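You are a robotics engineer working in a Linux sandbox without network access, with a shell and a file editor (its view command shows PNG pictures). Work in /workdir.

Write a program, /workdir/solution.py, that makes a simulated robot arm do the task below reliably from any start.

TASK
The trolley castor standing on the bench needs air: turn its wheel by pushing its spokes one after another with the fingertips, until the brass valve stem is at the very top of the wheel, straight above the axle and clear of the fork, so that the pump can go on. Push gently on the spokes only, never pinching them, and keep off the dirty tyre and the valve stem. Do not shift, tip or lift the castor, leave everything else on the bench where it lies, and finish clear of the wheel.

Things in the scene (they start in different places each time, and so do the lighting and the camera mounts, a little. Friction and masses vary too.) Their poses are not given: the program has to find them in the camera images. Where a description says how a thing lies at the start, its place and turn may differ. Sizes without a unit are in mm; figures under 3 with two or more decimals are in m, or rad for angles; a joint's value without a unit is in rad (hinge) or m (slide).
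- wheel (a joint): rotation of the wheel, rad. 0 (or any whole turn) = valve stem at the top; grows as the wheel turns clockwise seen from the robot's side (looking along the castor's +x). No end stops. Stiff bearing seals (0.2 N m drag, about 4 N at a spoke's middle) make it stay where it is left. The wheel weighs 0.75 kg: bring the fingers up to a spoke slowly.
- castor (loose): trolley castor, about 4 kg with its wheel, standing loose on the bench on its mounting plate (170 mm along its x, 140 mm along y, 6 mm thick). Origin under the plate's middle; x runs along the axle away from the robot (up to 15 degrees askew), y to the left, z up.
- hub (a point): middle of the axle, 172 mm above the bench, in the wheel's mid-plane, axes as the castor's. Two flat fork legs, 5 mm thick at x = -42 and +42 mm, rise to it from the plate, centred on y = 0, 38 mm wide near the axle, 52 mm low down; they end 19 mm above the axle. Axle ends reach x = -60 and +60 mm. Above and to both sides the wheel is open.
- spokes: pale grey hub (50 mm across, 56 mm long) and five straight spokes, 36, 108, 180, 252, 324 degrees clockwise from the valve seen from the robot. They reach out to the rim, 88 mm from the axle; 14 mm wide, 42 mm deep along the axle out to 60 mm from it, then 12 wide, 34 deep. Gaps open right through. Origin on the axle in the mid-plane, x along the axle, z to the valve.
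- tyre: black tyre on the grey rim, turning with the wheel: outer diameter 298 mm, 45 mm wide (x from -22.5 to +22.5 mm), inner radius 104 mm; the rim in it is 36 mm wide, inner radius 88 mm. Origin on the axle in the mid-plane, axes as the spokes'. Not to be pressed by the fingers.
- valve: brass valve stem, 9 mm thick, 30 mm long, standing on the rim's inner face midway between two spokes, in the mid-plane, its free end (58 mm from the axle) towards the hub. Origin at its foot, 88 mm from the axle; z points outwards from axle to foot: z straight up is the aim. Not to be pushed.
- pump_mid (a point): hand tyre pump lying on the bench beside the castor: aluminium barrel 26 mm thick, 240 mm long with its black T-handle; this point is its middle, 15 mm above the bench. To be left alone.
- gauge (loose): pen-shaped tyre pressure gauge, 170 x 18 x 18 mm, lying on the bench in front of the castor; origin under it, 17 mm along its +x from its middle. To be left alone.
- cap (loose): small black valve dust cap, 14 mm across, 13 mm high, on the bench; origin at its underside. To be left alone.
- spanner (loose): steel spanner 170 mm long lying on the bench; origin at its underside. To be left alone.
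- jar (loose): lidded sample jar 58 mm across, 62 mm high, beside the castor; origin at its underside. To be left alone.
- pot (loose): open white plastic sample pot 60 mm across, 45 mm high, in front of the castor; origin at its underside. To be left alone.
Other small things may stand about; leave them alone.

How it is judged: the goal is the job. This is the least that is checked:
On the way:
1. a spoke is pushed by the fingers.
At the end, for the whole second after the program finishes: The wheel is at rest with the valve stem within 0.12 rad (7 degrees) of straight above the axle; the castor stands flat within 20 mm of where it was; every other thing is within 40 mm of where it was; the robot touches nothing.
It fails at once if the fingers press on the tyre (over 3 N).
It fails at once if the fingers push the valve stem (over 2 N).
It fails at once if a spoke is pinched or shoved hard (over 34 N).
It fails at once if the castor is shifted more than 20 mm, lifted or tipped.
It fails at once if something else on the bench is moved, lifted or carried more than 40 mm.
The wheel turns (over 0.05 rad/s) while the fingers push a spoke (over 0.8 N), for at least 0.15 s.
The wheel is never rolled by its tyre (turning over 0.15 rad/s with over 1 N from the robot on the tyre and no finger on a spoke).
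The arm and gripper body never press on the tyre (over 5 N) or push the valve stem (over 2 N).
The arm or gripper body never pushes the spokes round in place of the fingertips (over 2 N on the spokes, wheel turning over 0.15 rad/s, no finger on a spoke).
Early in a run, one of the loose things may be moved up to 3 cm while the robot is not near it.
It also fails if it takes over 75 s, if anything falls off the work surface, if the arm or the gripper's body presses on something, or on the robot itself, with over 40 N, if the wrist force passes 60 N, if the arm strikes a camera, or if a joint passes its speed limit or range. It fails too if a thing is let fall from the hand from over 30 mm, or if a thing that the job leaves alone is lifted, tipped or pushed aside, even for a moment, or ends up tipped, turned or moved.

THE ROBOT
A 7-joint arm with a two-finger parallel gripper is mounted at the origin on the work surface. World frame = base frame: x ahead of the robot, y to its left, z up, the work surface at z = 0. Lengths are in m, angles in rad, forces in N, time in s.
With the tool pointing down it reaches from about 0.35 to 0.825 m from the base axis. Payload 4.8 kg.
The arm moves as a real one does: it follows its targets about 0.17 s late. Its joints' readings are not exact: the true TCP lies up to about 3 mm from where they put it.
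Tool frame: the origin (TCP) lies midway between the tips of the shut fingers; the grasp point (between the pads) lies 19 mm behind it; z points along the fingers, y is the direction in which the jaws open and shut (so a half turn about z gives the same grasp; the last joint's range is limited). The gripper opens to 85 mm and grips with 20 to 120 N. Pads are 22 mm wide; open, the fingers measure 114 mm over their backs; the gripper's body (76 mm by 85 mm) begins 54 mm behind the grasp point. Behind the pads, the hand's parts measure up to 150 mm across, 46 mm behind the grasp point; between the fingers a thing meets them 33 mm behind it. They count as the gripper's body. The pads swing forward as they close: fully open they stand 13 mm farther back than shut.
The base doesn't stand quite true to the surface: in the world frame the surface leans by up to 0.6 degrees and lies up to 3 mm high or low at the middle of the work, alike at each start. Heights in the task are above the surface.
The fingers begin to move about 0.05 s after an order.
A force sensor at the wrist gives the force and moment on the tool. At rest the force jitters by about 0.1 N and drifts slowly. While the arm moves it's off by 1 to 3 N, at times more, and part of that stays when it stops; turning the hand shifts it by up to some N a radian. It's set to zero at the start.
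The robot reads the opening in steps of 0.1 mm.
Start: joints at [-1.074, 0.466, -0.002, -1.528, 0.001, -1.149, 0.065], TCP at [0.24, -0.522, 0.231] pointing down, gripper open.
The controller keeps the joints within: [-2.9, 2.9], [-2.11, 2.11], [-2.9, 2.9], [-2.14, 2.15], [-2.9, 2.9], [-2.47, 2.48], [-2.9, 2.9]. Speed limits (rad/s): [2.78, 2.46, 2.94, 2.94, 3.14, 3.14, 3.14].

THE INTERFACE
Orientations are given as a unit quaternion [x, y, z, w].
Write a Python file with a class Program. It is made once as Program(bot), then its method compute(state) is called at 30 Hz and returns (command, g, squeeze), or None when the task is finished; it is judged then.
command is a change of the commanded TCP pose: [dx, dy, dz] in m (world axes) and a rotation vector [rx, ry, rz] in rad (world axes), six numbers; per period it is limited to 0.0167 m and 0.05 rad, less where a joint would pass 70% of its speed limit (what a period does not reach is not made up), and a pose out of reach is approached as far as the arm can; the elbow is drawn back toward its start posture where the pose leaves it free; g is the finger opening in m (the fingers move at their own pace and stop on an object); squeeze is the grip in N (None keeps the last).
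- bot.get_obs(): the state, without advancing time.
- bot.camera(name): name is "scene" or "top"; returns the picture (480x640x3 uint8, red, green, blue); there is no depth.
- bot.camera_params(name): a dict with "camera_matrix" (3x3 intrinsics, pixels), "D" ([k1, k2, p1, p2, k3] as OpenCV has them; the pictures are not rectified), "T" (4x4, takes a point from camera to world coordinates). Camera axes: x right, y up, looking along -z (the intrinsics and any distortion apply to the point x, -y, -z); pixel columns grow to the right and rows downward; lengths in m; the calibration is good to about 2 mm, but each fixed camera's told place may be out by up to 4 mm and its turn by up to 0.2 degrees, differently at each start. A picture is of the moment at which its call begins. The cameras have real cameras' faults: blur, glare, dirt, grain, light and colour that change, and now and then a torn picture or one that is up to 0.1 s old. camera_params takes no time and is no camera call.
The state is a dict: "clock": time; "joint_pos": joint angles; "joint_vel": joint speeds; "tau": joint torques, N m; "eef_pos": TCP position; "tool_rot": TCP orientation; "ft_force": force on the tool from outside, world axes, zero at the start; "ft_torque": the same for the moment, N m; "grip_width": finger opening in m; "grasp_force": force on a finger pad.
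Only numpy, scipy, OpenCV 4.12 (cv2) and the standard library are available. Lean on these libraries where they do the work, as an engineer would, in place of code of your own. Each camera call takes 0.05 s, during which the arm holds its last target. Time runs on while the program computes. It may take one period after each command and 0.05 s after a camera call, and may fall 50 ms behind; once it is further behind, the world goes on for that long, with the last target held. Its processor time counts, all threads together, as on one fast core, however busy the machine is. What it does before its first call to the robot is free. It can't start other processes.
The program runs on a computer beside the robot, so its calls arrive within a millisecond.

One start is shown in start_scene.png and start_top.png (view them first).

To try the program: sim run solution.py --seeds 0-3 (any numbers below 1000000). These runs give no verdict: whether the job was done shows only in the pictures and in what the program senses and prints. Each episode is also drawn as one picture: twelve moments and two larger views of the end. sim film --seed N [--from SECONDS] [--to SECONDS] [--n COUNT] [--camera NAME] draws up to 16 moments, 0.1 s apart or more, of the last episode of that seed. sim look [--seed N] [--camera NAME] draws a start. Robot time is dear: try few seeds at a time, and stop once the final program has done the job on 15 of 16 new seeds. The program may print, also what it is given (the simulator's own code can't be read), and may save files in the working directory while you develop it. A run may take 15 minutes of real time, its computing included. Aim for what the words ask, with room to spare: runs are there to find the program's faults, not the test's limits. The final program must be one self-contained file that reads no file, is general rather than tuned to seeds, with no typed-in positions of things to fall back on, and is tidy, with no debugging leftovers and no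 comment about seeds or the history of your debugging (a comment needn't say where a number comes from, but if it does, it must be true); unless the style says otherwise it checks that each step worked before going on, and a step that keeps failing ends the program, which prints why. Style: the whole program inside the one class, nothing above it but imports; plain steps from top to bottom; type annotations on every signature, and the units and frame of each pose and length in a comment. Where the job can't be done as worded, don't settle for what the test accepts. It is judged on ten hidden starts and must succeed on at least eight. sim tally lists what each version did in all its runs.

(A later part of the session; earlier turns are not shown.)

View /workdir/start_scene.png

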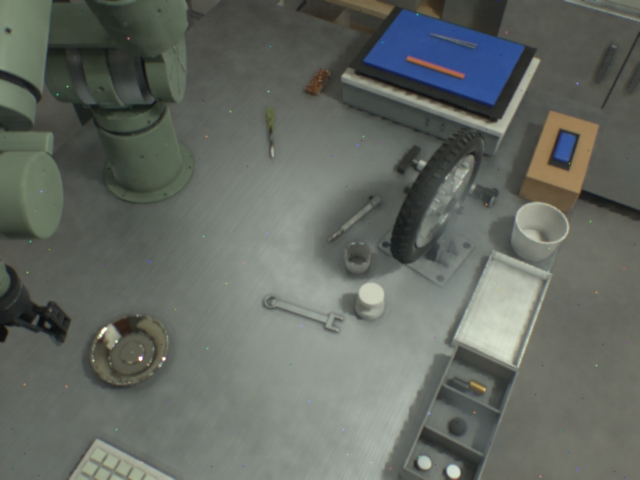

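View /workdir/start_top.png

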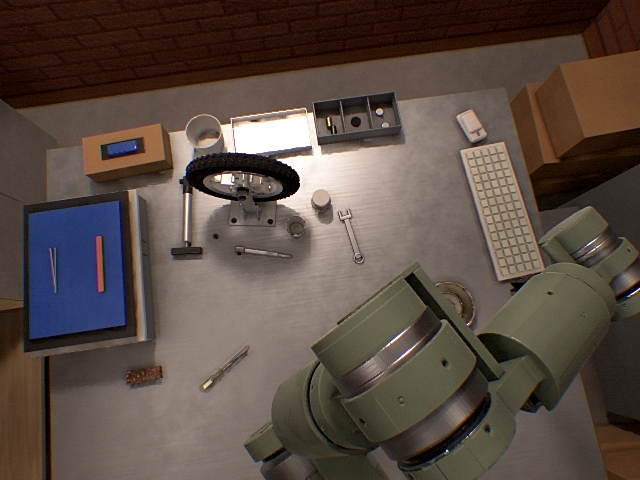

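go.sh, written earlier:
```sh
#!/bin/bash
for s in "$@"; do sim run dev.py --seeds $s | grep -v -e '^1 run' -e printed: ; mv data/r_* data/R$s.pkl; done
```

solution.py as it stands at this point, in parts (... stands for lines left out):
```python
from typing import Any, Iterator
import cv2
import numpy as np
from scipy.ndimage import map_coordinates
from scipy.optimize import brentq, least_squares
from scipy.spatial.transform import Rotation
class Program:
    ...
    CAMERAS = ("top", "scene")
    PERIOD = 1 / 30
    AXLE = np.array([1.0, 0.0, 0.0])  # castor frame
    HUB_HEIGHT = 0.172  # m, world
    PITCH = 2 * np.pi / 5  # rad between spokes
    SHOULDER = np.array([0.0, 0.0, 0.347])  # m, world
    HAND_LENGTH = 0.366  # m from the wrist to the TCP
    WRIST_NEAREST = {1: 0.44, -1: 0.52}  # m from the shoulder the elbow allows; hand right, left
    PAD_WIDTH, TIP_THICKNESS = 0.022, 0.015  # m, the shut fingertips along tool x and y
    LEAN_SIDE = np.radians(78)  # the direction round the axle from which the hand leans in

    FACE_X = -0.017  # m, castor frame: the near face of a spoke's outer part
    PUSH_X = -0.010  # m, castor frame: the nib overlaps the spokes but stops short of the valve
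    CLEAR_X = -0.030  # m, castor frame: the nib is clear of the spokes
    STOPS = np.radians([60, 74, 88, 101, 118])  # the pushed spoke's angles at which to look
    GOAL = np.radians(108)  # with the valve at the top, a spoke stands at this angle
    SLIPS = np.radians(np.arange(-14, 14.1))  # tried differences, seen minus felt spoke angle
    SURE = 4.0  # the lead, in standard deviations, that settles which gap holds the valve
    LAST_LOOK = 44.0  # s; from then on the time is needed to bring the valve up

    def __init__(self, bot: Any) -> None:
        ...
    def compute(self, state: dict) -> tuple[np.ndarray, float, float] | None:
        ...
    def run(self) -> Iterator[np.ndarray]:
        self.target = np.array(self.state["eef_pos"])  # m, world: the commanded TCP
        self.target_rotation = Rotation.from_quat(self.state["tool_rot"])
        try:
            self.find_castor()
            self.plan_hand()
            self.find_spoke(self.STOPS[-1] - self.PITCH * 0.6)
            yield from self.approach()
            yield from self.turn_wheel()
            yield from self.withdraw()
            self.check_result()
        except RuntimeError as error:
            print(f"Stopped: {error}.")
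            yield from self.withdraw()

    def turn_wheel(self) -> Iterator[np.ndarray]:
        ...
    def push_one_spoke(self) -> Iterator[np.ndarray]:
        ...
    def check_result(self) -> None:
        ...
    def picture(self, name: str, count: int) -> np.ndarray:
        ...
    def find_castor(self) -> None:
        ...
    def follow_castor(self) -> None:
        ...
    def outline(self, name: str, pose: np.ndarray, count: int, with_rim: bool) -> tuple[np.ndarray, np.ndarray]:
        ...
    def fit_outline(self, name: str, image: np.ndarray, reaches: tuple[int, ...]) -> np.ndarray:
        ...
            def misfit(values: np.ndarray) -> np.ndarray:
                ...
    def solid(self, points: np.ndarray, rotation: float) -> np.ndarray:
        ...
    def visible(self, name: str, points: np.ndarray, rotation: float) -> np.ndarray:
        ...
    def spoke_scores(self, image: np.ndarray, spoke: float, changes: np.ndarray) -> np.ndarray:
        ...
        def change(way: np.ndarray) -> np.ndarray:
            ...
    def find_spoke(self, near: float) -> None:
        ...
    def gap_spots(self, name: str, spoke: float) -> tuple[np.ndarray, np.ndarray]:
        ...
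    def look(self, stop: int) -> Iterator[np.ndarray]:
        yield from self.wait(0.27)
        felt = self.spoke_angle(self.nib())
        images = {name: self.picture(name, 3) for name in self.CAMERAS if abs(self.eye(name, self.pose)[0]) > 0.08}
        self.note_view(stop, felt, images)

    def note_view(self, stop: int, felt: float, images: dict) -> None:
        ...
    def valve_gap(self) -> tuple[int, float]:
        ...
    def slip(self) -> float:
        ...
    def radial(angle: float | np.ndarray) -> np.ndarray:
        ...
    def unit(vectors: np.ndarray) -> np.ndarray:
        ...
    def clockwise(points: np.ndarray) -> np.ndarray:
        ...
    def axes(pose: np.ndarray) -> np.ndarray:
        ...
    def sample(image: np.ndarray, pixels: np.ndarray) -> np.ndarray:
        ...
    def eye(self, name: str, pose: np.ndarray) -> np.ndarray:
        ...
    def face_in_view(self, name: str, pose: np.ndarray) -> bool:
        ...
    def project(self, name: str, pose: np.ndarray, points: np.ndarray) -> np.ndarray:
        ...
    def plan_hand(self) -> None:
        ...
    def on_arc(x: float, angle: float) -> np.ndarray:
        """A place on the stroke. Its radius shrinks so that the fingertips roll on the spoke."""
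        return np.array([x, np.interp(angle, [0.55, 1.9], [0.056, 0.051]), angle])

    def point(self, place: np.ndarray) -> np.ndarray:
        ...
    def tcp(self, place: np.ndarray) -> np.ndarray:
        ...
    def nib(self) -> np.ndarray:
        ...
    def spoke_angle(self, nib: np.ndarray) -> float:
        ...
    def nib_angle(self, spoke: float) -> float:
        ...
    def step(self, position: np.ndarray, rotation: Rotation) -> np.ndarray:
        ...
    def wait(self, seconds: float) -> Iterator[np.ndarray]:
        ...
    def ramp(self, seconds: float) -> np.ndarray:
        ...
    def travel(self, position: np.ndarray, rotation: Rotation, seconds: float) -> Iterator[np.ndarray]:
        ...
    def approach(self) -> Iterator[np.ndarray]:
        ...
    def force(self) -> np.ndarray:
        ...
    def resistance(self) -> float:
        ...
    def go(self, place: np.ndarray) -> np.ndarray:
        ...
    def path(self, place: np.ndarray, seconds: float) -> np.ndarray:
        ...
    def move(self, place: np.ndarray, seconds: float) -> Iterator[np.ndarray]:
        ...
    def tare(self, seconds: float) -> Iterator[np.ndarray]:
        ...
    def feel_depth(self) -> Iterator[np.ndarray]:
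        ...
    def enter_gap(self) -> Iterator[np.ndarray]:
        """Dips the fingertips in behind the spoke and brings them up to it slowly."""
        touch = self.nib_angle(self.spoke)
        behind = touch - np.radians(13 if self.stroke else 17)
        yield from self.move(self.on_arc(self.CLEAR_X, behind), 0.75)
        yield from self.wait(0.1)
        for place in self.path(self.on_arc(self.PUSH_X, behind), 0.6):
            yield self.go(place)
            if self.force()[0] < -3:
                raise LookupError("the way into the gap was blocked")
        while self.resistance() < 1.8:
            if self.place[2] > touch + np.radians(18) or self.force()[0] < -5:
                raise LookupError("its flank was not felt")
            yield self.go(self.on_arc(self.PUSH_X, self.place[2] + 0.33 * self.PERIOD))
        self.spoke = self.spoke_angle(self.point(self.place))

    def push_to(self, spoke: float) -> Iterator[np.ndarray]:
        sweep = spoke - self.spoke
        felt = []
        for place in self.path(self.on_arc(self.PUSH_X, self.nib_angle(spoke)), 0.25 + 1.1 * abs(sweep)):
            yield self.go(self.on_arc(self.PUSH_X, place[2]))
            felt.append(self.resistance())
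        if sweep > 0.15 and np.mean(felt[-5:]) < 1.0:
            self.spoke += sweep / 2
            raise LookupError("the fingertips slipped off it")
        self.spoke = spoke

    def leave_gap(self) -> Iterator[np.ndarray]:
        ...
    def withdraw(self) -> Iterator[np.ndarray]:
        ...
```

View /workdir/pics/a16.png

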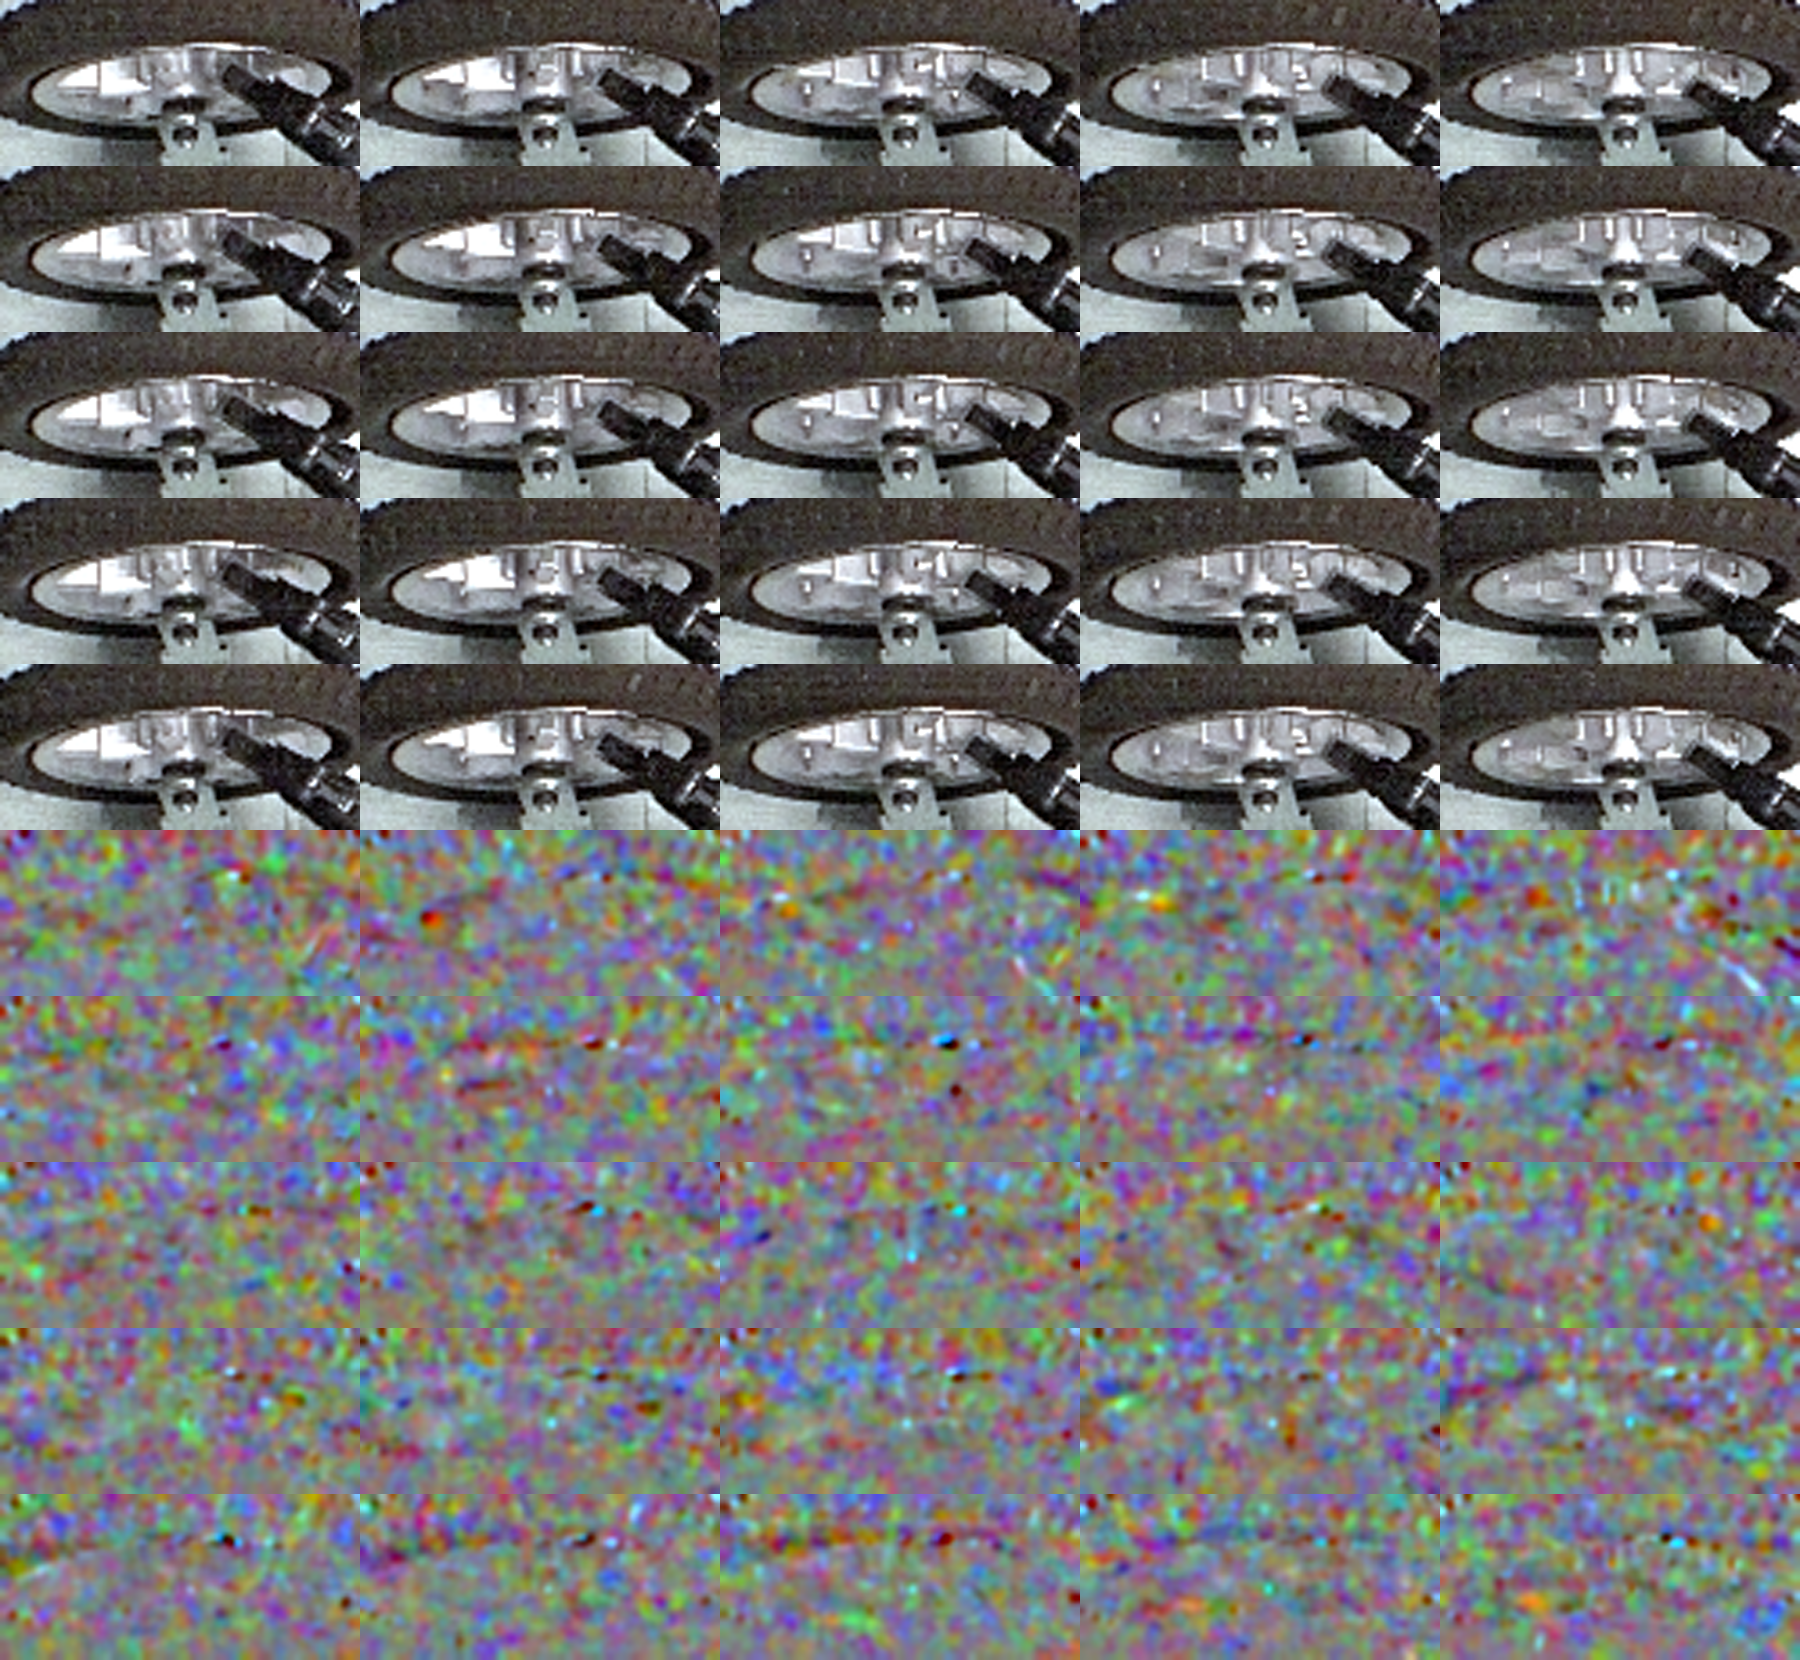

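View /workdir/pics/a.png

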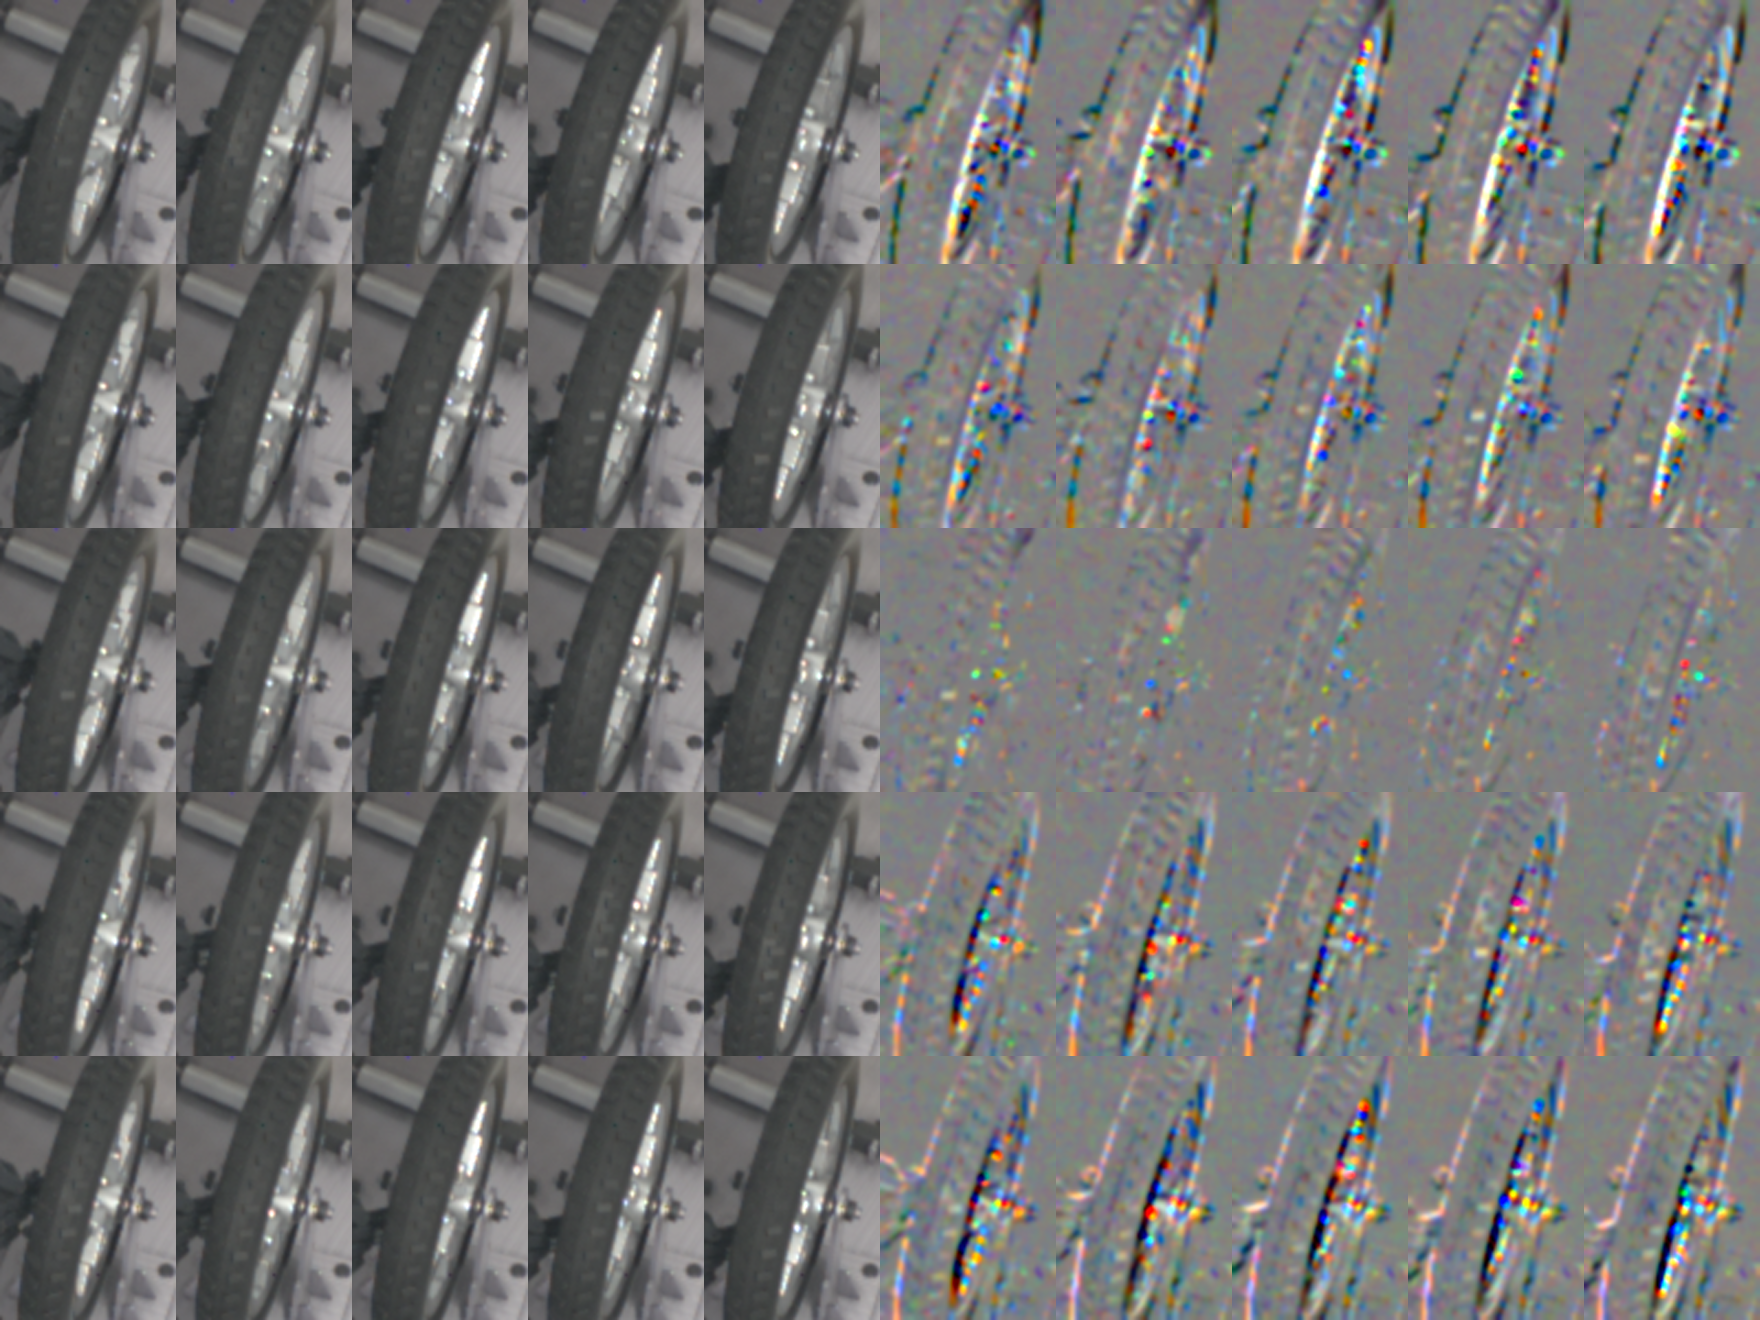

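```bash
cd /workdir; python3 - <<'E'
s=open('solution.py').read()
s=s.replace("np.interp(angle, [0.55, 1.9], [0.056, 0.051])","np.interp(angle, [0.6, 1.25, 2.0], [0.060, 0.052, 0.050])")
s=s.replace("PUSH_X = -0.010","PUSH_X = -0.012").replace("[60, 74, 88, 101, 118]","[63, 76, 89, 102, 122]")
s=s.replace("yield from self.wait(0.27)","yield from self.wait(0.23)")
s=s.replace("images = {name: self.picture(name, 3) for name in self.CAMERAS if abs(self.eye(name, self.pose)[0]) > 0.08}",
"""counts = {"scene": 2, "top": 4} if abs(self.eye("scene", self.pose)[0]) > 0.12 else {"top": 6}
        images = {name: self.picture(name, count) for name, count in counts.items()}""")
s=s.replace("0.25 + 1.1 * abs(sweep)","0.22 + 1.0 * abs(sweep)")
s=s.replace("self.on_arc(self.CLEAR_X, behind), 0.75)","self.on_arc(self.CLEAR_X, behind), 0.7)").replace("self.on_arc(self.PUSH_X, behind), 0.6)","self.on_arc(self.PUSH_X, behind), 0.5)")
s=s.replace("self.find_spoke(self.STOPS[-1] - self.PITCH * 0.6)","self.find_spoke(self.STOPS[-1] - self.PITCH * 0.55)")
open('solution.py','w').write(s)
E
mv data/R25.pkl data/R1025.pkl; python3 mkdev.py True; ./go.sh 25 30 23 14; python3 show2.py 25 16
```

View /workdir/pics/f.png

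```text
seed 25: ran (58.69 s, 1.72 s of it while the program computed)
  peaks (forces smoothed over 0.04 s; joint_speed as a share of its limit): {'wrist_N': 7.04, 'joint_speed': 0.37}
    Stopped: enough.
    pose [ 0.54  -0.054  0.172  0.143] side 1 lean 45.0 depthfix 3.5 moved [ 0.6 -0.7  0.   0.4] slip 5.5 contacts [-4.5, -8.4, -8.8, -8.8, -8.0, -7.8]
    [(0, 0, 0.0), (1, 2, 0.6), (2, 3, 0.6), (3, 4, 2.0), (4, 0, 2.3), (5, 1, 3.0)]
seed 25 drawn, picture: /workdir/pics/film_43_25.png
seed 30: ran (55.43 s, 1.8 s of it while the program computed)
  peaks (forces smoothed over 0.04 s; joint_speed as a share of its limit): {'wrist_N': 8.45, 'joint_speed': 0.38}
    Stopped: enough.
    pose [ 0.559 -0.052  0.172 -0.043] side 1 lean 52.0 depthfix -0.0 moved [ 1.3 -2.9  0.   1.9] slip 3.1 contacts [5.7, -8.0, -9.7, -9.6, -8.7, -8.8]
    [(0, 0, 0.0), (1, 0, 0.0), (2, 4, 3.7), (3, 0, 4.1), (4, 1, 7.1), (5, 2, 8.8)]
seed 30 drawn, picture: /workdir/pics/film_44_30.png
seed 23: ran (55.49 s, 1.86 s of it while the program computed)
  peaks (forces smoothed over 0.04 s; joint_speed as a share of its limit): {'wrist_N': 9.43, 'joint_speed': 0.38}
    Stopped: enough.
    pose [0.579 0.051 0.172 0.001] side 1 lean 58.0 depthfix 0.6 moved [0.1 0.  0.  0.1] slip 4.1 contacts [-2.6, -7.4, -8.8, -8.0, -6.9, -7.0]
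    [(0, 0, 0.0), (1, 0, 0.0), (2, 4, 3.5), (3, 0, 5.4), (4, 1, 6.3), (5, 2, 7.3)]
seed 23 drawn, picture: /workdir/pics/film_45_23.png
seed 14: ran (57.68 s, 1.57 s of it while the program computed)
  peaks (forces smoothed over 0.04 s; joint_speed as a share of its limit): {'wrist_N': 10.04, 'joint_speed': 0.34}
    Stopped: enough.
    pose [0.579 0.063 0.172 0.435] side 1 lean 45.0 depthfix -0.1 moved [ 0.7 -0.2  0.   0.8] slip 4.9 contacts [-2.8, 0.1, -1.0, -1.5, -1.0, -1.6]
    [(0, 0, 0.0), (1, 2, 1.1), (2, 4, 2.3), (3, 0, 3.7), (4, 1, 4.5), (5, 2, 5.5)]
seed 14 drawn, picture: /workdir/pics/film_46_14.png
[(np.float64(42.1), [0.2, 7.7, 1.1], 30), (np.float64(38.8), [-2.7, 3.5, 6.2], 99), (np.float64(54.0), [-3.0, 3.8, 5.8], 98), (np.float64(31.3), [-2.6, 3.1, 6.3], 100), (np.float64(31.4), [-2.1, 3.2, 6.4], 101), (np.float64(22.7), [-3.9, 3.9, 5.0], 82), (np.float64(34.4), [-1.2, 7.2, 1.2], 29), (np.float64(23.7), [-2.3, 3.7, 5.9], 99)]
```

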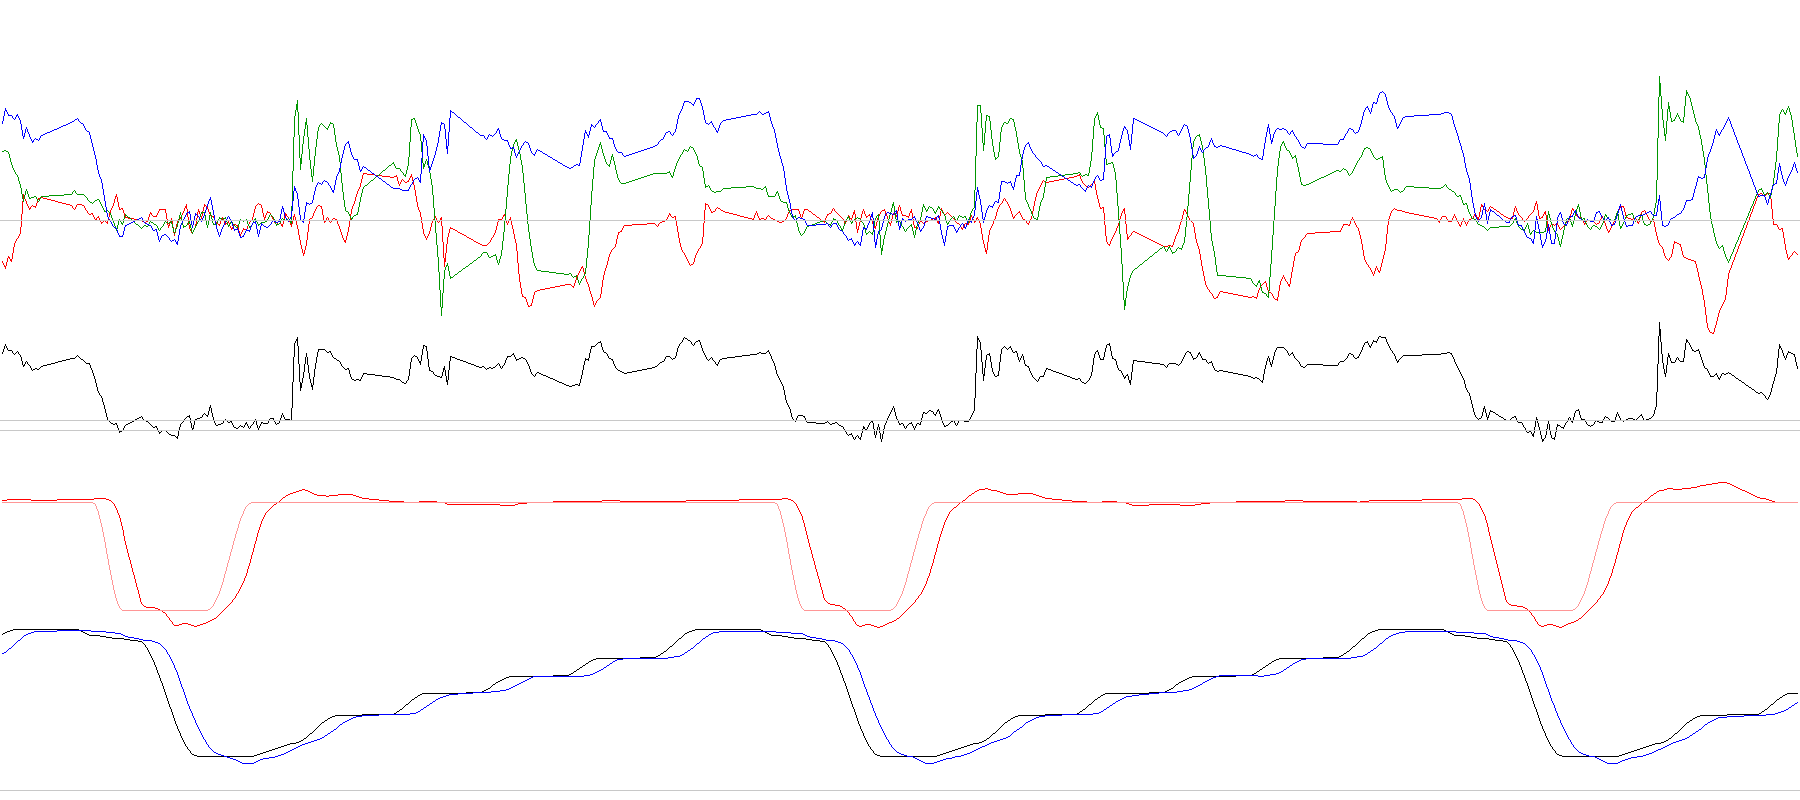

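```bash
cd /workdir; cat > ds.py <<'E'
import pickle,numpy as np,cv2
from solution import Program
np.set_printoptions(precision=1,suppress=True,linewidth=200)
class B:
    def __init__(s,l): s.l=l
    def camera_params(s,n): return s.l[n]
def full(c,im):
    f=np.zeros((480,640,3),'float32');f[c[1]:c[1]+im.shape[0],c[0]:c[0]+im.shape[1]]=im;return f
def loadR(i):
    g=pickle.load(open(f'data/R{i}.pkl','rb'));p=Program(B(g['lens']))
    for k in 'shift first_pose pose side along across depth_fix'.split(): setattr(p,k,g[k])
    p.place=np.zeros(3)
    return p,[dict(k=v['k'],stop=v['stop'],felt=v['felt'],pose=v['pose'],im={n:full(*x[:2]) for n,x in v['im'].items()}) for v in g['views']],g
def loadG(i):
    g=pickle.load(open(f'data/G{i}.pkl','rb'));p=Program(B(g['params']));p.side=g['side'];z=g['z'];p.pose=z[:4].copy();p.place=np.zeros(3);V=[]
    c={n:p.project(n,z,np.zeros(3)).astype(int)-[80,90] for n in p.CAMERAS}
    p.pose[2]=.172;I={n:g['I'][n].astype('float32') for n in c};t,s=[p.fit_outline(n,I[n],(6,4,3,2)) for n in c];p.pose=t
    p.shift['scene']=p.project('scene',s,np.zeros(3))-p.project('scene',t,np.zeros(3))
    for j,v in enumerate(g['views'][1:]):
        im={n:full(c[n],np.mean(v[n],0)) for n in c}
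        if j%5==0: p.pose=p.fit_outline('top',im['top'],(3,2))
        V.append(dict(k=v['k'],stop=j%5,felt=v['got']+np.radians({3:-9,2:-11,18:-3}[i]),pose=p.pose.copy(),im=im))
    return p,V,g
# gap index of the valve in stroke 0
SETS={'G3':1,'G18':1,'G2':2,'R25':1,'R1025':1,'R16':2,'R30':2,'R23':2,'R14':2,'R4':2}
def load(n): return (loadG if n[0]=='G' else loadR)(int(n[1:]))
E
cat > an.py <<'E'
from ds import *
D={}
for name,h in SETS.items():
    p,V,g=load(name);rows=[]
    for n in p.CAMERAS:
        for m in range(5):
            W=[v for v in V if v['stop']==m and n in v['im']]
            if len(W)<3: continue
            sp=np.mean([v['felt'] for v in W])+np.radians(4);p.pose=W[0]['pose'];pts,w=p.gap_spots(n,sp)
            col=[]
            for v in W:
                px=p.project(n,v['pose'],pts);col.append([np.stack([p.sample(cv2.GaussianBlur(v['im'][n][...,c],(0,0),s),px) for c in range(3)],-1) for s in (.7,1.,1.5)])
            rows.append(dict(cam=n,stop=m,sp=sp,pts=pts,gap=(w>0).argmax(0),ok=(w>0).any(0),k=[v['k'] for v in W],col=np.array(col),eye=p.eye(n,p.pose)))
    D[name]=(p.side,h,rows)
pickle.dump(D,open('/tmp/an.pkl','wb'))
E
python3 an.py; cat > an2.py <<'E'
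import pickle,numpy as np
np.set_printoptions(precision=2,suppress=True,linewidth=200)
D=pickle.load(open('/tmp/an.pkl','rb'))
for cam in('top','scene'):
  X=[]
  for name,(side,h,rows) in D.items():
    if name=='R4':continue
    for r in rows:
        if r['cam']!=cam or not len(r['pts']):continue
        L=np.log(r['col'][:,1]+10);P=r['pts'];a=side*(r['sp']-np.pi/5+r['gap']*2*np.pi/5);rel=np.arctan2(-P[:,1],P[:,2])-a;rad=np.hypot(P[:,1],P[:,2])
        foot=np.sqrt((rad*np.cos(rel)-np.clip(rad*np.cos(rel),.058,.088))**2+(rad*np.sin(rel))**2+P[:,0]**2)
        e=r['eye']-P;e/=np.linalg.norm(e,axis=1)[:,None];U=np.c_[0*a,-np.sin(a),np.cos(a)]
        ray=np.min([np.linalg.norm(np.cross(s*U-P,e),axis=1) for s in np.arange(.058,.089,.005)],0)
        isv=(np.array(r['k'])[:,None]+h)%5==r['gap']
        ref=(L*~isv[...,None]).sum(0)/(~isv).sum(0)[:,None];d=L-ref;d-=np.median(d,1,keepdims=True)
        for k,j in zip(*np.nonzero(isv)): X.append([*(d[k,j]*100),foot[j]*1e3,ray[j]*1e3,rad[j]*1e3,np.degrees(a[j]*side)%360,abs(P[j,0])*1e3])
  X=np.array(X);Y=(X[:,0]+X[:,1])/2-X[:,2];print(cam,len(X),'rgb',X[:,:3].mean(0),'near',X[X[:,4]<6,:3].mean(0))
  for nm,c,b in(('dist',3,[0,6,9,12,16,22,30,40,50,70]),('ray',4,[0,3,5,7,9,12,16,22,40]),('rad',5,[20,35,45,55,65,75,85,100]),('ang',6,np.arange(0,361,24)),('x',7,[0,4,8,12,15,18])):
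    i=np.digitize(X[:,c],b);print(nm,[(int(b[k-1]),round(float(Y[i==k].mean()),2),int((i==k).sum())) for k in range(1,len(b)) if (i==k).any()])
E
python3 an2.py
```

```text
top 68878 rgb [-1.49 -1.8  -2.1 ] near [-10.22 -12.5  -14.79]
dist [(0, 1.24, 46), (6, 0.8, 502), (9, 0.94, 1319), (12, 0.94, 3173), (16, 0.81, 4583), (22, 0.59, 8283), (30, 0.55, 29091), (40, 0.22, 15045), (50, -0.19, 5416)]
ray [(3, 4.47, 105), (5, 2.15, 810), (7, 1.15, 2011), (9, 0.75, 5172), (12, 0.54, 10978), (16, 0.49, 19145), (22, 0.41, 22673)]
rad [(20, -0.06, 11712), (35, 0.53, 6125), (45, 0.82, 6420), (55, 0.79, 6418), (65, 0.62, 6055), (75, 0.33, 5272), (85, 0.5, 26876)]
ang [(0, 0.24, 3483), (24, 0.32, 8223), (48, 0.27, 9189), (72, 0.4, 5493), (96, 0.44, 5519), (120, 0.02, 5378), (144, 0.66, 2034), (168, 0.43, 1665), (192, 1.16, 3047), (216, 0.58, 4359), (240, 0.25, 4912), (264, 0.63, 5454), (288, 1.0, 3545), (312, 0.81, 3457), (336, 0.62, 3120)]
x [(0, 0.51, 8711), (4, 0.44, 12199), (8, 0.46, 17739), (12, 0.47, 17477), (15, 0.43, 12752)]
scene 55321 rgb [-0.42 -0.56 -0.69] near [-3.16 -4.8  -6.33]
dist [(0, 0.66, 14), (6, 0.56, 130), (9, 0.35, 566), (12, 0.28, 2044), (16, 0.12, 3639), (22, 0.41, 4994), (30, 0.31, 25387), (40, 0.03, 13499), (50, -0.06, 3712)]
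ray [(3, 2.8, 44), (5, 1.51, 219), (7, 0.59, 701), (9, 0.34, 2765), (12, 0.2, 9745), (16, 0.19, 22156), (22, 0.21, 15552)]
rad [(20, -0.07, 9257), (35, 0.37, 4992), (45, 0.56, 5309), (55, 0.58, 5408), (65, 0.35, 5199), (75, -0.03, 4516), (85, 0.1, 20183)]
ang [(0, 0.4, 3223), (24, -0.04, 5358), (48, 0.04, 6748), (72, 0.35, 4466), (96, 0.52, 4691), (120, 0.08, 5318), (144, 0.24, 3018), (168, 0.11, 2537), (192, 0.05, 1349), (216, 0.15, 1652), (240, 0.48, 2593), (264, -0.01, 3896), (288, -0.01, 2975), (312, 0.25, 4022), (336, 0.53, 3475)]
x [(0, 0.33, 3136), (4, 0.24, 6203), (8, 0.22, 13302), (12, 0.21, 17218), (15, 0.13, 15462)]
```

```bash
cd /workdir; cat > an.py <<'E'
from ds import *
import time
D={}
for name,h in SETS.items():
    p,V,g=load(name);rows=[]
    for n in p.CAMERAS:
        for m in range(5):
            W=[v for v in V if v['stop']==m and n in v['im']]
            if len(W)<3: continue
            sp=np.mean([v['felt'] for v in W])+np.radians(4);p.pose=W[0]['pose'];pts,w=p.gap_spots(n,sp)
            if len(pts)<20: continue
            px=p.project(n,p.pose,pts);lo=np.floor(px.min(0)).astype(int)-6;hi=np.ceil(px.max(0)).astype(int)+7;px=px-lo
            mask=np.zeros((hi-lo)[::-1],'uint8');cv2.fillConvexPoly(mask,cv2.convexHull(px.astype('int32')),1);mask=cv2.dilate(mask,np.ones((7,7)))
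            col=[];col0=[];ref=None
            for v in W:
                c=v['im'][n][lo[1]:hi[1],lo[0]:hi[0]];gr=np.log(c.mean(2)+10)
                px1=p.project(n,v['pose'],pts)-lo
                if ref is None: ref=gr
                M=np.eye(2,3,dtype='float32');M[:,2]=(px1-px).mean(0)
                try: _,M=cv2.findTransformECC(ref,gr,M,cv2.MOTION_AFFINE,(3,15,1e-4),mask,3)
                except cv2.error: print('ecc')
                f=lambda q:[np.stack([p.sample(cv2.GaussianBlur(c[...,k],(0,0),s),q) for k in range(3)],-1) for s in (.7,1.,1.5)]
                col.append(f(px@M[:,:2].T+M[:,2]));col0.append(f(px1))
            gs=cv2.GaussianBlur(ref,(0,0),1.);gm=np.hypot(*np.gradient(gs));gm=p.sample(cv2.GaussianBlur(gm,(0,0),.7),px)
            rows.append(dict(cam=n,stop=m,sp=sp,pts=pts,gap=(w>0).argmax(0),ok=(w>0).any(0),k=[v['k'] for v in W],col=np.array(col),col0=np.array(col0),eye=p.eye(n,p.pose),gm=gm))
    D[name]=(p.side,h,rows)
pickle.dump(D,open('/tmp/an.pkl','wb'))
E
python3 an.py; cat > an3.py <<'E'
import pickle,numpy as np
np.set_printoptions(precision=1,suppress=True,linewidth=220)
D=pickle.load(open('/tmp/an.pkl','rb'))
for name,(side,h,rows) in D.items():
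    for r in rows:
        P=r['pts'];a=side*(r['sp']-np.pi/5+np.arange(5)*2*np.pi/5);e=r['eye']-P;e/=np.linalg.norm(e,axis=1)[:,None];U=np.c_[0*a,-np.sin(a),np.cos(a)][r['gap']]
        r['ray']=np.min([np.linalg.norm(np.cross(s*U-P,e),axis=1) for s in np.arange(.058,.089,.005)],0);r['G']=(r['gap']==np.arange(5)[:,None])&r['ok']
def feat(r,ks,kind,col='col',sg=1,peak=0,g0=None,nl=0,rw=.007):
    i=[j for j,k in enumerate(r['k']) if k in ks]
    if len(i)<2: return []
    L=np.log(r[col][i,sg]+10);Y={'y':(L[...,0]+L[...,1])/2-L[...,2],'rb':L[...,0]-L[...,2],'d':-L.mean(-1)}[kind]
    Y=Y-Y.mean(0);Y-=np.median(Y,1,keepdims=True)
    s=np.ones(Y.shape[1]) if g0 is None else np.hypot(1,r['gm']/g0);Y=Y/s
    if nl==1: Y=Y/(1.48*np.median(abs(Y)));Y=Y+.3*np.clip(Y,0,8)**2;Y-=Y.mean(0)
    w=r['G']*(1+peak*np.exp(-(r['ray']/rw)**2))/s;w=w/np.sqrt((w**2).sum(1,keepdims=True)+10)
    return [np.roll(x,-r['k'][j]) for x,j in zip(Y@w.T,i)]
def z(rows,ks,cam,**kw):
    R=np.array([x for r in rows if r['cam']==cam for x in feat(r,ks,**kw)])
    if not len(R): return np.zeros(5)
    R=R-R.mean(1,keepdims=True)
    return R.sum(0)/np.sqrt(len(R))/(1.48*np.median(abs(R)))
def lead(v,h): return (v[h]-np.delete(v,h).max())/2**.5
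if __name__=='__main__':
 print(list(D))
 for cam in('top','scene'):
  for kw in [dict(kind='y',col='col0'),dict(kind='y'),dict(kind='rb'),dict(kind='y',peak=4),dict(kind='y',peak=10),dict(kind='y',peak=4,g0=.1),dict(kind='y',peak=4,nl=1),dict(kind='y',peak=4,nl=1,sg=2),dict(kind='d',col='col0'),dict(kind='d'),dict(kind='d',g0=.03),dict(kind='d',peak=4),dict(kind='d',peak=4,g0=.03),dict(kind='d',peak=10,g0=.05),dict(kind='d',peak=4,g0=.03,nl=1)]:
    print(cam,np.array([lead(z(rows,range(1,6),cam,**kw),h) for _,h,rows in D.values()]),'n=2',np.array([np.mean([lead(z(rows,(k,k+1),cam,**kw),h) for k in range(1,4)]) for _,h,rows in D.values()]),kw)
E
python3 an3.py
```

```text
['G3', 'G18', 'G2', 'R25', 'R1025', 'R16', 'R30', 'R23', 'R14', 'R4']
top [5.1 4.3 6.7 3.6 2.1 1.9 5.2 3.6 6.5 6.7] n=2 [2.  2.6 1.8 1.7 1.3 0.3 3.  1.8 1.9 2.2] {'kind': 'y', 'col': 'col0'}
top [4.1 4.2 7.  3.3 3.1 2.5 4.4 3.9 3.7 7.2] n=2 [1.2 3.1 2.2 1.4 1.7 0.2 2.8 2.1 1.6 2.9] {'kind': 'y'}
top [5.2 3.7 8.  3.8 4.3 2.8 4.  4.1 4.  7. ] n=2 [1.3 2.7 2.2 1.9 1.5 0.5 2.5 2.  1.8 3. ] {'kind': 'rb'}
top [4.7 4.1 7.2 3.2 3.1 3.5 4.6 4.7 4.1 8.6] n=2 [1.3 3.2 2.3 1.5 1.9 0.7 2.6 2.7 2.  3.1] {'kind': 'y', 'peak': 4}
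top [4.9 3.9 7.4 3.  3.6 4.5 4.5 4.7 4.5 7.7] n=2 [1.3 2.8 2.3 1.5 2.  0.9 2.7 2.5 2.2 3.1] {'kind': 'y', 'peak': 10}
top [4.2 3.4 7.5 2.7 3.1 4.9 5.3 3.7 5.4 7.2] n=2 [1.8 2.6 2.5 1.5 1.9 0.9 3.  1.9 2.1 2.9] {'kind': 'y', 'peak': 4, 'g0': 0.1}
top [5.1 4.6 7.3 3.6 3.7 4.5 5.2 5.7 5.2 7.1] n=2 [1.4 2.7 2.5 1.5 1.7 0.8 2.9 2.9 2.4 3.1] {'kind': 'y', 'peak': 4, 'nl': 1}
top [5.4 4.5 7.8 3.2 3.7 4.6 5.6 5.8 5.4 7.1] n=2 [1.5 2.8 2.4 1.2 1.8 0.8 2.7 2.6 2.2 3.1] {'kind': 'y', 'peak': 4, 'nl': 1, 'sg': 2}
top [ 4.4 -3.   3.4  4.5  2.5  1.2 -0.3  5.1  1.8  1.9] n=2 [ 2.  -1.5  0.2  1.   1.5 -0.6 -1.4  1.4 -0.3 -0.2] {'kind': 'd', 'col': 'col0'}
top [ 2.7 -0.8  2.   3.4 -1.1 -0.9 -0.3  5.3  4.2  3.5] n=2 [ 1.1 -0.5 -0.3  1.1  0.6 -1.5 -1.2  1.3  0.1  1.5] {'kind': 'd'}
top [ 4.5 -0.7  1.4  3.3  0.3  1.5  2.6  6.   4.3  4.1] n=2 [ 2.1 -0.1 -0.7  1.1  0.6 -0.6 -0.3  1.3  0.1  1.3] {'kind': 'd', 'g0': 0.03}
top [ 2.9 -0.4  2.4  3.6 -0.6 -0.   0.4  6.   4.8  3.3] n=2 [ 1.2 -0.2  0.1  1.   0.8 -0.9 -1.   1.7  0.4  1.3] {'kind': 'd', 'peak': 4}
top [ 4.5 -0.6  2.   3.8  0.6  3.1  3.3  6.   4.8  3.6] n=2 [ 2.2  0.  -0.4  1.   0.8 -0.2 -0.1  1.8  0.3  1. ] {'kind': 'd', 'peak': 4, 'g0': 0.03}
top [ 4.4 -0.2  2.9  3.7  0.7  2.6  3.1  6.5  5.1  3.3] n=2 [ 1.6 -0.   0.   1.   0.9 -0.3  0.1  2.1  0.7  1. ] {'kind': 'd', 'peak': 10, 'g0': 0.05}
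top [ 5.5 -0.2  2.7  4.5  2.   3.2  3.8  6.9  5.   5. ] n=2 [ 2.3  0.3  0.   1.   1.  -0.2 -0.1  2.3  0.2  1.2] {'kind': 'd', 'peak': 4, 'g0': 0.03, 'nl': 1}
scene [ 3.7  9.   1.1  1.4 -0.6 -0.2  5.5  4.8  0.   0. ] n=2 [ 0.4  3.4 -0.   0.5 -1.1 -0.6  1.3  2.1  0.   0. ] {'kind': 'y', 'col': 'col0'}
scene [ 2.9  8.  -1.2  1.4 -0.5 -1.2  1.5  0.2  0.   0. ] n=2 [ 0.9  3.1 -1.  -0.1 -1.2 -0.9 -0.  -0.9  0.   0. ] {'kind': 'y'}
scene [ 3.4  8.1 -1.5  1.9 -0.5 -2.   1.   0.2  0.   0. ] n=2 [ 0.8  2.8 -1.   0.1 -1.6 -1.2 -0.3 -0.8  0.   0. ] {'kind': 'rb'}
scene [ 3.   8.5 -1.2  1.5 -0.4 -1.2  1.8  0.5  0.   0. ] n=2 [ 1.   3.5 -1.  -0.1 -1.1 -0.9  0.1 -0.8  0.   0. ] {'kind': 'y', 'peak': 4}
scene [ 3.2  8.3 -1.1  1.5 -0.3 -1.2  2.   0.9  0.   0. ] n=2 [ 0.8  3.3 -1.  -0.1 -1.1 -0.8  0.  -0.5  0.   0. ] {'kind': 'y', 'peak': 10}
scene [ 4.9  8.5 -1.1  1.5 -0.  -1.2  1.9  1.1  0.   0. ] n=2 [ 1.4  3.5 -1.   0.  -1.  -0.8 -0.1 -0.4  0.   0. ] {'kind': 'y', 'peak': 4, 'g0': 0.1}
scene [ 4.2 10.  -1.5  1.7 -0.1 -1.1  1.9  0.6  0.   0. ] n=2 [ 0.6  3.4 -1.1 -0.  -1.  -0.8  0.  -0.6  0.   0. ] {'kind': 'y', 'peak': 4, 'nl': 1}
scene [ 4.7 10.5 -0.9  1.3  0.3 -0.8  2.2  2.   0.   0. ] n=2 [ 0.3  3.8 -0.9 -0.1 -0.9 -0.8  0.2 -0.1  0.   0. ] {'kind': 'y', 'peak': 4, 'nl': 1, 'sg': 2}
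scene [ 0.1 -0.2  1.3 -1.9 -0.9  3.7 -0.9 -1.4  0.   0. ] n=2 [-1.4 -0.8  0.3 -2.1 -1.5  1.8  0.2 -1.5  0.   0. ] {'kind': 'd', 'col': 'col0'}
scene [-1.4 -0.6 -2.1 -2.5  0.8 -0.6 -3.3 -2.5  0.   0. ] n=2 [-1.4 -1.8 -1.4 -1.2 -0.9 -0.7 -1.7 -1.5  0.   0. ] {'kind': 'd'}
scene [-0.3  0.3 -4.4 -3.   0.7 -0.3 -3.1 -2.8  0.   0. ] n=2 [-0.8 -1.1 -1.4 -1.3 -1.4 -0.2 -1.8 -2.2  0.   0. ] {'kind': 'd', 'g0': 0.03}
scene [-1.3 -0.1 -2.1 -2.6  0.8 -0.6 -2.7 -2.4  0.   0. ] n=2 [-1.4 -1.4 -1.3 -1.2 -0.9 -0.8 -1.7 -1.4  0.   0. ] {'kind': 'd', 'peak': 4}
scene [-0.3  0.7 -4.3 -3.   0.7 -0.3 -2.9 -2.8  0.   0. ] n=2 [-0.8 -0.8 -1.4 -1.3 -1.5 -0.2 -1.6 -2.3  0.   0. ] {'kind': 'd', 'peak': 4, 'g0': 0.03}
scene [-0.6  0.9 -3.3 -2.7  0.9 -0.5 -2.4 -2.9  0.   0. ] n=2 [-1.2 -0.8 -1.2 -1.1 -1.  -0.7 -1.4 -2.   0.   0. ] {'kind': 'd', 'peak': 10, 'g0': 0.05}
scene [-0.2  1.1 -5.9 -3.   1.  -1.  -3.5 -2.9  0.   0. ] n=2 [-0.9 -0.6 -1.7 -1.2 -1.9 -0.7 -2.  -1.8  0.   0. ] {'kind': 'd', 'peak': 4, 'g0': 0.03, 'nl': 1}
```

```bash
cd /workdir; sed -i "s/'rb':L\[...,0\]-L\[...,2\]/'rb':L[...,0]-L[...,2],'m':L@[.75,.25,-1]/" an3.py; cat > an4.py <<'E'
from an3 import *
print(list(D),[round(float(abs(r[-1]['eye'][0])),2) if r[-1]['cam']=='scene' else 0 for _,_,r in D.values()])
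def comb(rows,ks,kw,mode):
    t,s=z(rows,ks,'top',**kw),z(rows,ks,'scene',**kw);e=[abs(r['eye'][0]) for r in rows if r['cam']=='scene']
    if not e: return t
    if mode=='glr': return np.sqrt(np.clip(t,0,None)**2+np.clip(s,0,None)**2)
    w=1 if mode=='eq' else np.clip(e[0]/.3,0,1.3)**2
    return (t+w*s)/np.hypot(1,w)
for kw in [dict(kind='y'),dict(kind='m',peak=6),dict(kind='m',peak=6,nl=1),dict(kind='m',peak=6,nl=1,sg=2),dict(kind='rb',peak=6,nl=1,sg=2),dict(kind='m',peak=10,nl=1,sg=2),dict(kind='m',peak=6,nl=1,sg=2,g0=.15)]:
  kw['col']='col0'
  for mode in('eq','w'):
    o=[]
    for n in(2,3,5):
        L=np.array([[lead(comb(rows,range(k,k+n),kw,mode),h) for k in range(1,7-n)] for _,h,rows in D.values()]);o+=[n,L.mean(1) if n>2 else L.mean().round(1),'min',L.min().round(1)]
    print(*o,mode,list(kw.values()))
E
python3 an4.py
```

```text
['G3', 'G18', 'G2', 'R25', 'R1025', 'R16', 'R30', 'R23', 'R14', 'R4'] [0.24, 0.35, 0.14, 0.2, 0.2, 0.15, 0.31, 0.26, 0, 0]
2 2.1 min -1.4 3 [4.6 6.5 2.7 2.7 0.9 0.7 5.2 4.5 3.3 3.6] min -0.3 5 [7.1 9.4 5.7 3.7 1.1 1.2 7.7 5.9 6.5 6.7] min 1.1 eq ['y', 'col0']
2 2.2 min -1.4 3 [4.7 6.6 3.4 2.9 1.5 1.2 5.1 4.4 3.3 3.6] min 0.0 5 [7.  9.7 7.  4.1 1.7 1.8 7.7 5.8 6.5 6.7] min 1.7 w ['y', 'col0']
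2 2.3 min -1.0 3 [4.9 6.8 3.1 3.2 1.4 1.2 5.2 5.2 4.  3.4] min 0.0 5 [7.5 9.9 5.9 4.9 1.6 2.3 7.7 7.4 7.4 6.4] min 1.6 eq ['m', 6, 'col0']
2 2.5 min -0.9 3 [5.1 6.9 3.9 3.5 2.2 1.9 5.2 5.1 4.  3.4] min 0.0 5 [ 7.4 10.3  7.3  5.4  2.4  3.4  7.7  7.3  7.4  6.4] min 2.4 w ['m', 6, 'col0']
2 2.3 min -1.8 3 [4.7 6.9 3.  3.6 1.3 1.7 5.5 5.1 5.2 3.6] min 0.0 5 [7.4 9.  6.2 5.4 2.  3.6 9.  8.2 8.3 6.6] min 2.0 eq ['m', 6, 1, 'col0']
2 2.5 min -0.8 3 [4.7 7.1 4.  4.  2.3 2.4 5.5 5.1 5.2 3.6] min 0.0 5 [6.8 9.5 8.1 6.4 2.9 4.8 9.  8.2 8.3 6.6] min 2.9 w ['m', 6, 1, 'col0']
2 2.3 min -0.9 3 [4.8 6.9 3.1 3.3 1.2 2.  5.5 5.2 4.7 3.5] min 0.0 5 [7.9 9.  6.9 5.4 2.2 3.8 8.8 8.2 8.2 6.6] min 2.2 eq ['m', 6, 1, 2, 'col0']
2 2.5 min -0.7 3 [4.9 7.  4.  3.6 2.2 2.7 5.5 5.2 4.7 3.5] min 0.0 5 [7.3 9.5 8.6 6.1 2.9 4.9 8.8 8.1 8.2 6.6] min 2.9 w ['m', 6, 1, 2, 'col0']
2 2.3 min -1.4 3 [4.9 6.8 3.2 3.8 1.2 1.9 5.3 5.1 4.8 3.4] min 0.0 5 [8.  8.7 7.  5.5 2.6 3.6 9.  8.3 7.9 6.5] min 2.6 eq ['rb', 6, 1, 2, 'col0']
2 2.5 min -0.6 3 [5.  7.  4.2 4.2 2.2 2.8 5.2 5.1 4.8 3.4] min 0.0 5 [7.4 9.2 8.7 6.3 3.4 4.8 9.  8.3 7.9 6.5] min 3.4 w ['rb', 6, 1, 2, 'col0']
2 2.3 min -1.0 3 [4.7 6.9 3.  3.3 1.4 2.  5.4 5.4 4.7 3.3] min 0.0 5 [7.7 9.  7.  5.3 2.4 4.2 8.9 8.3 7.8 6.3] min 2.4 eq ['m', 10, 1, 2, 'col0']
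2 2.5 min -1.0 3 [4.8 7.  4.  3.6 2.4 2.8 5.3 5.3 4.7 3.3] min 0.0 5 [7.1 9.5 8.7 6.  3.1 5.4 8.9 8.3 7.8 6.3] min 3.1 w ['m', 10, 1, 2, 'col0']
2 2.3 min -0.9 3 [5.3 6.6 3.3 3.  1.1 2.2 5.5 5.  4.2 3.2] min 0.0 5 [8.1 8.5 7.3 5.  2.7 4.8 9.7 7.8 7.  5.9] min 2.7 eq ['m', 6, 1, 2, 0.15, 'col0']
2 2.5 min -0.8 3 [5.2 6.9 4.2 3.1 2.  3.  5.4 4.9 4.2 3.2] min 0.0 5 [7.4 9.1 8.9 5.6 3.3 6.2 9.6 7.7 7.  5.9] min 3.3 w ['m', 6, 1, 2, 0.15, 'col0']
```

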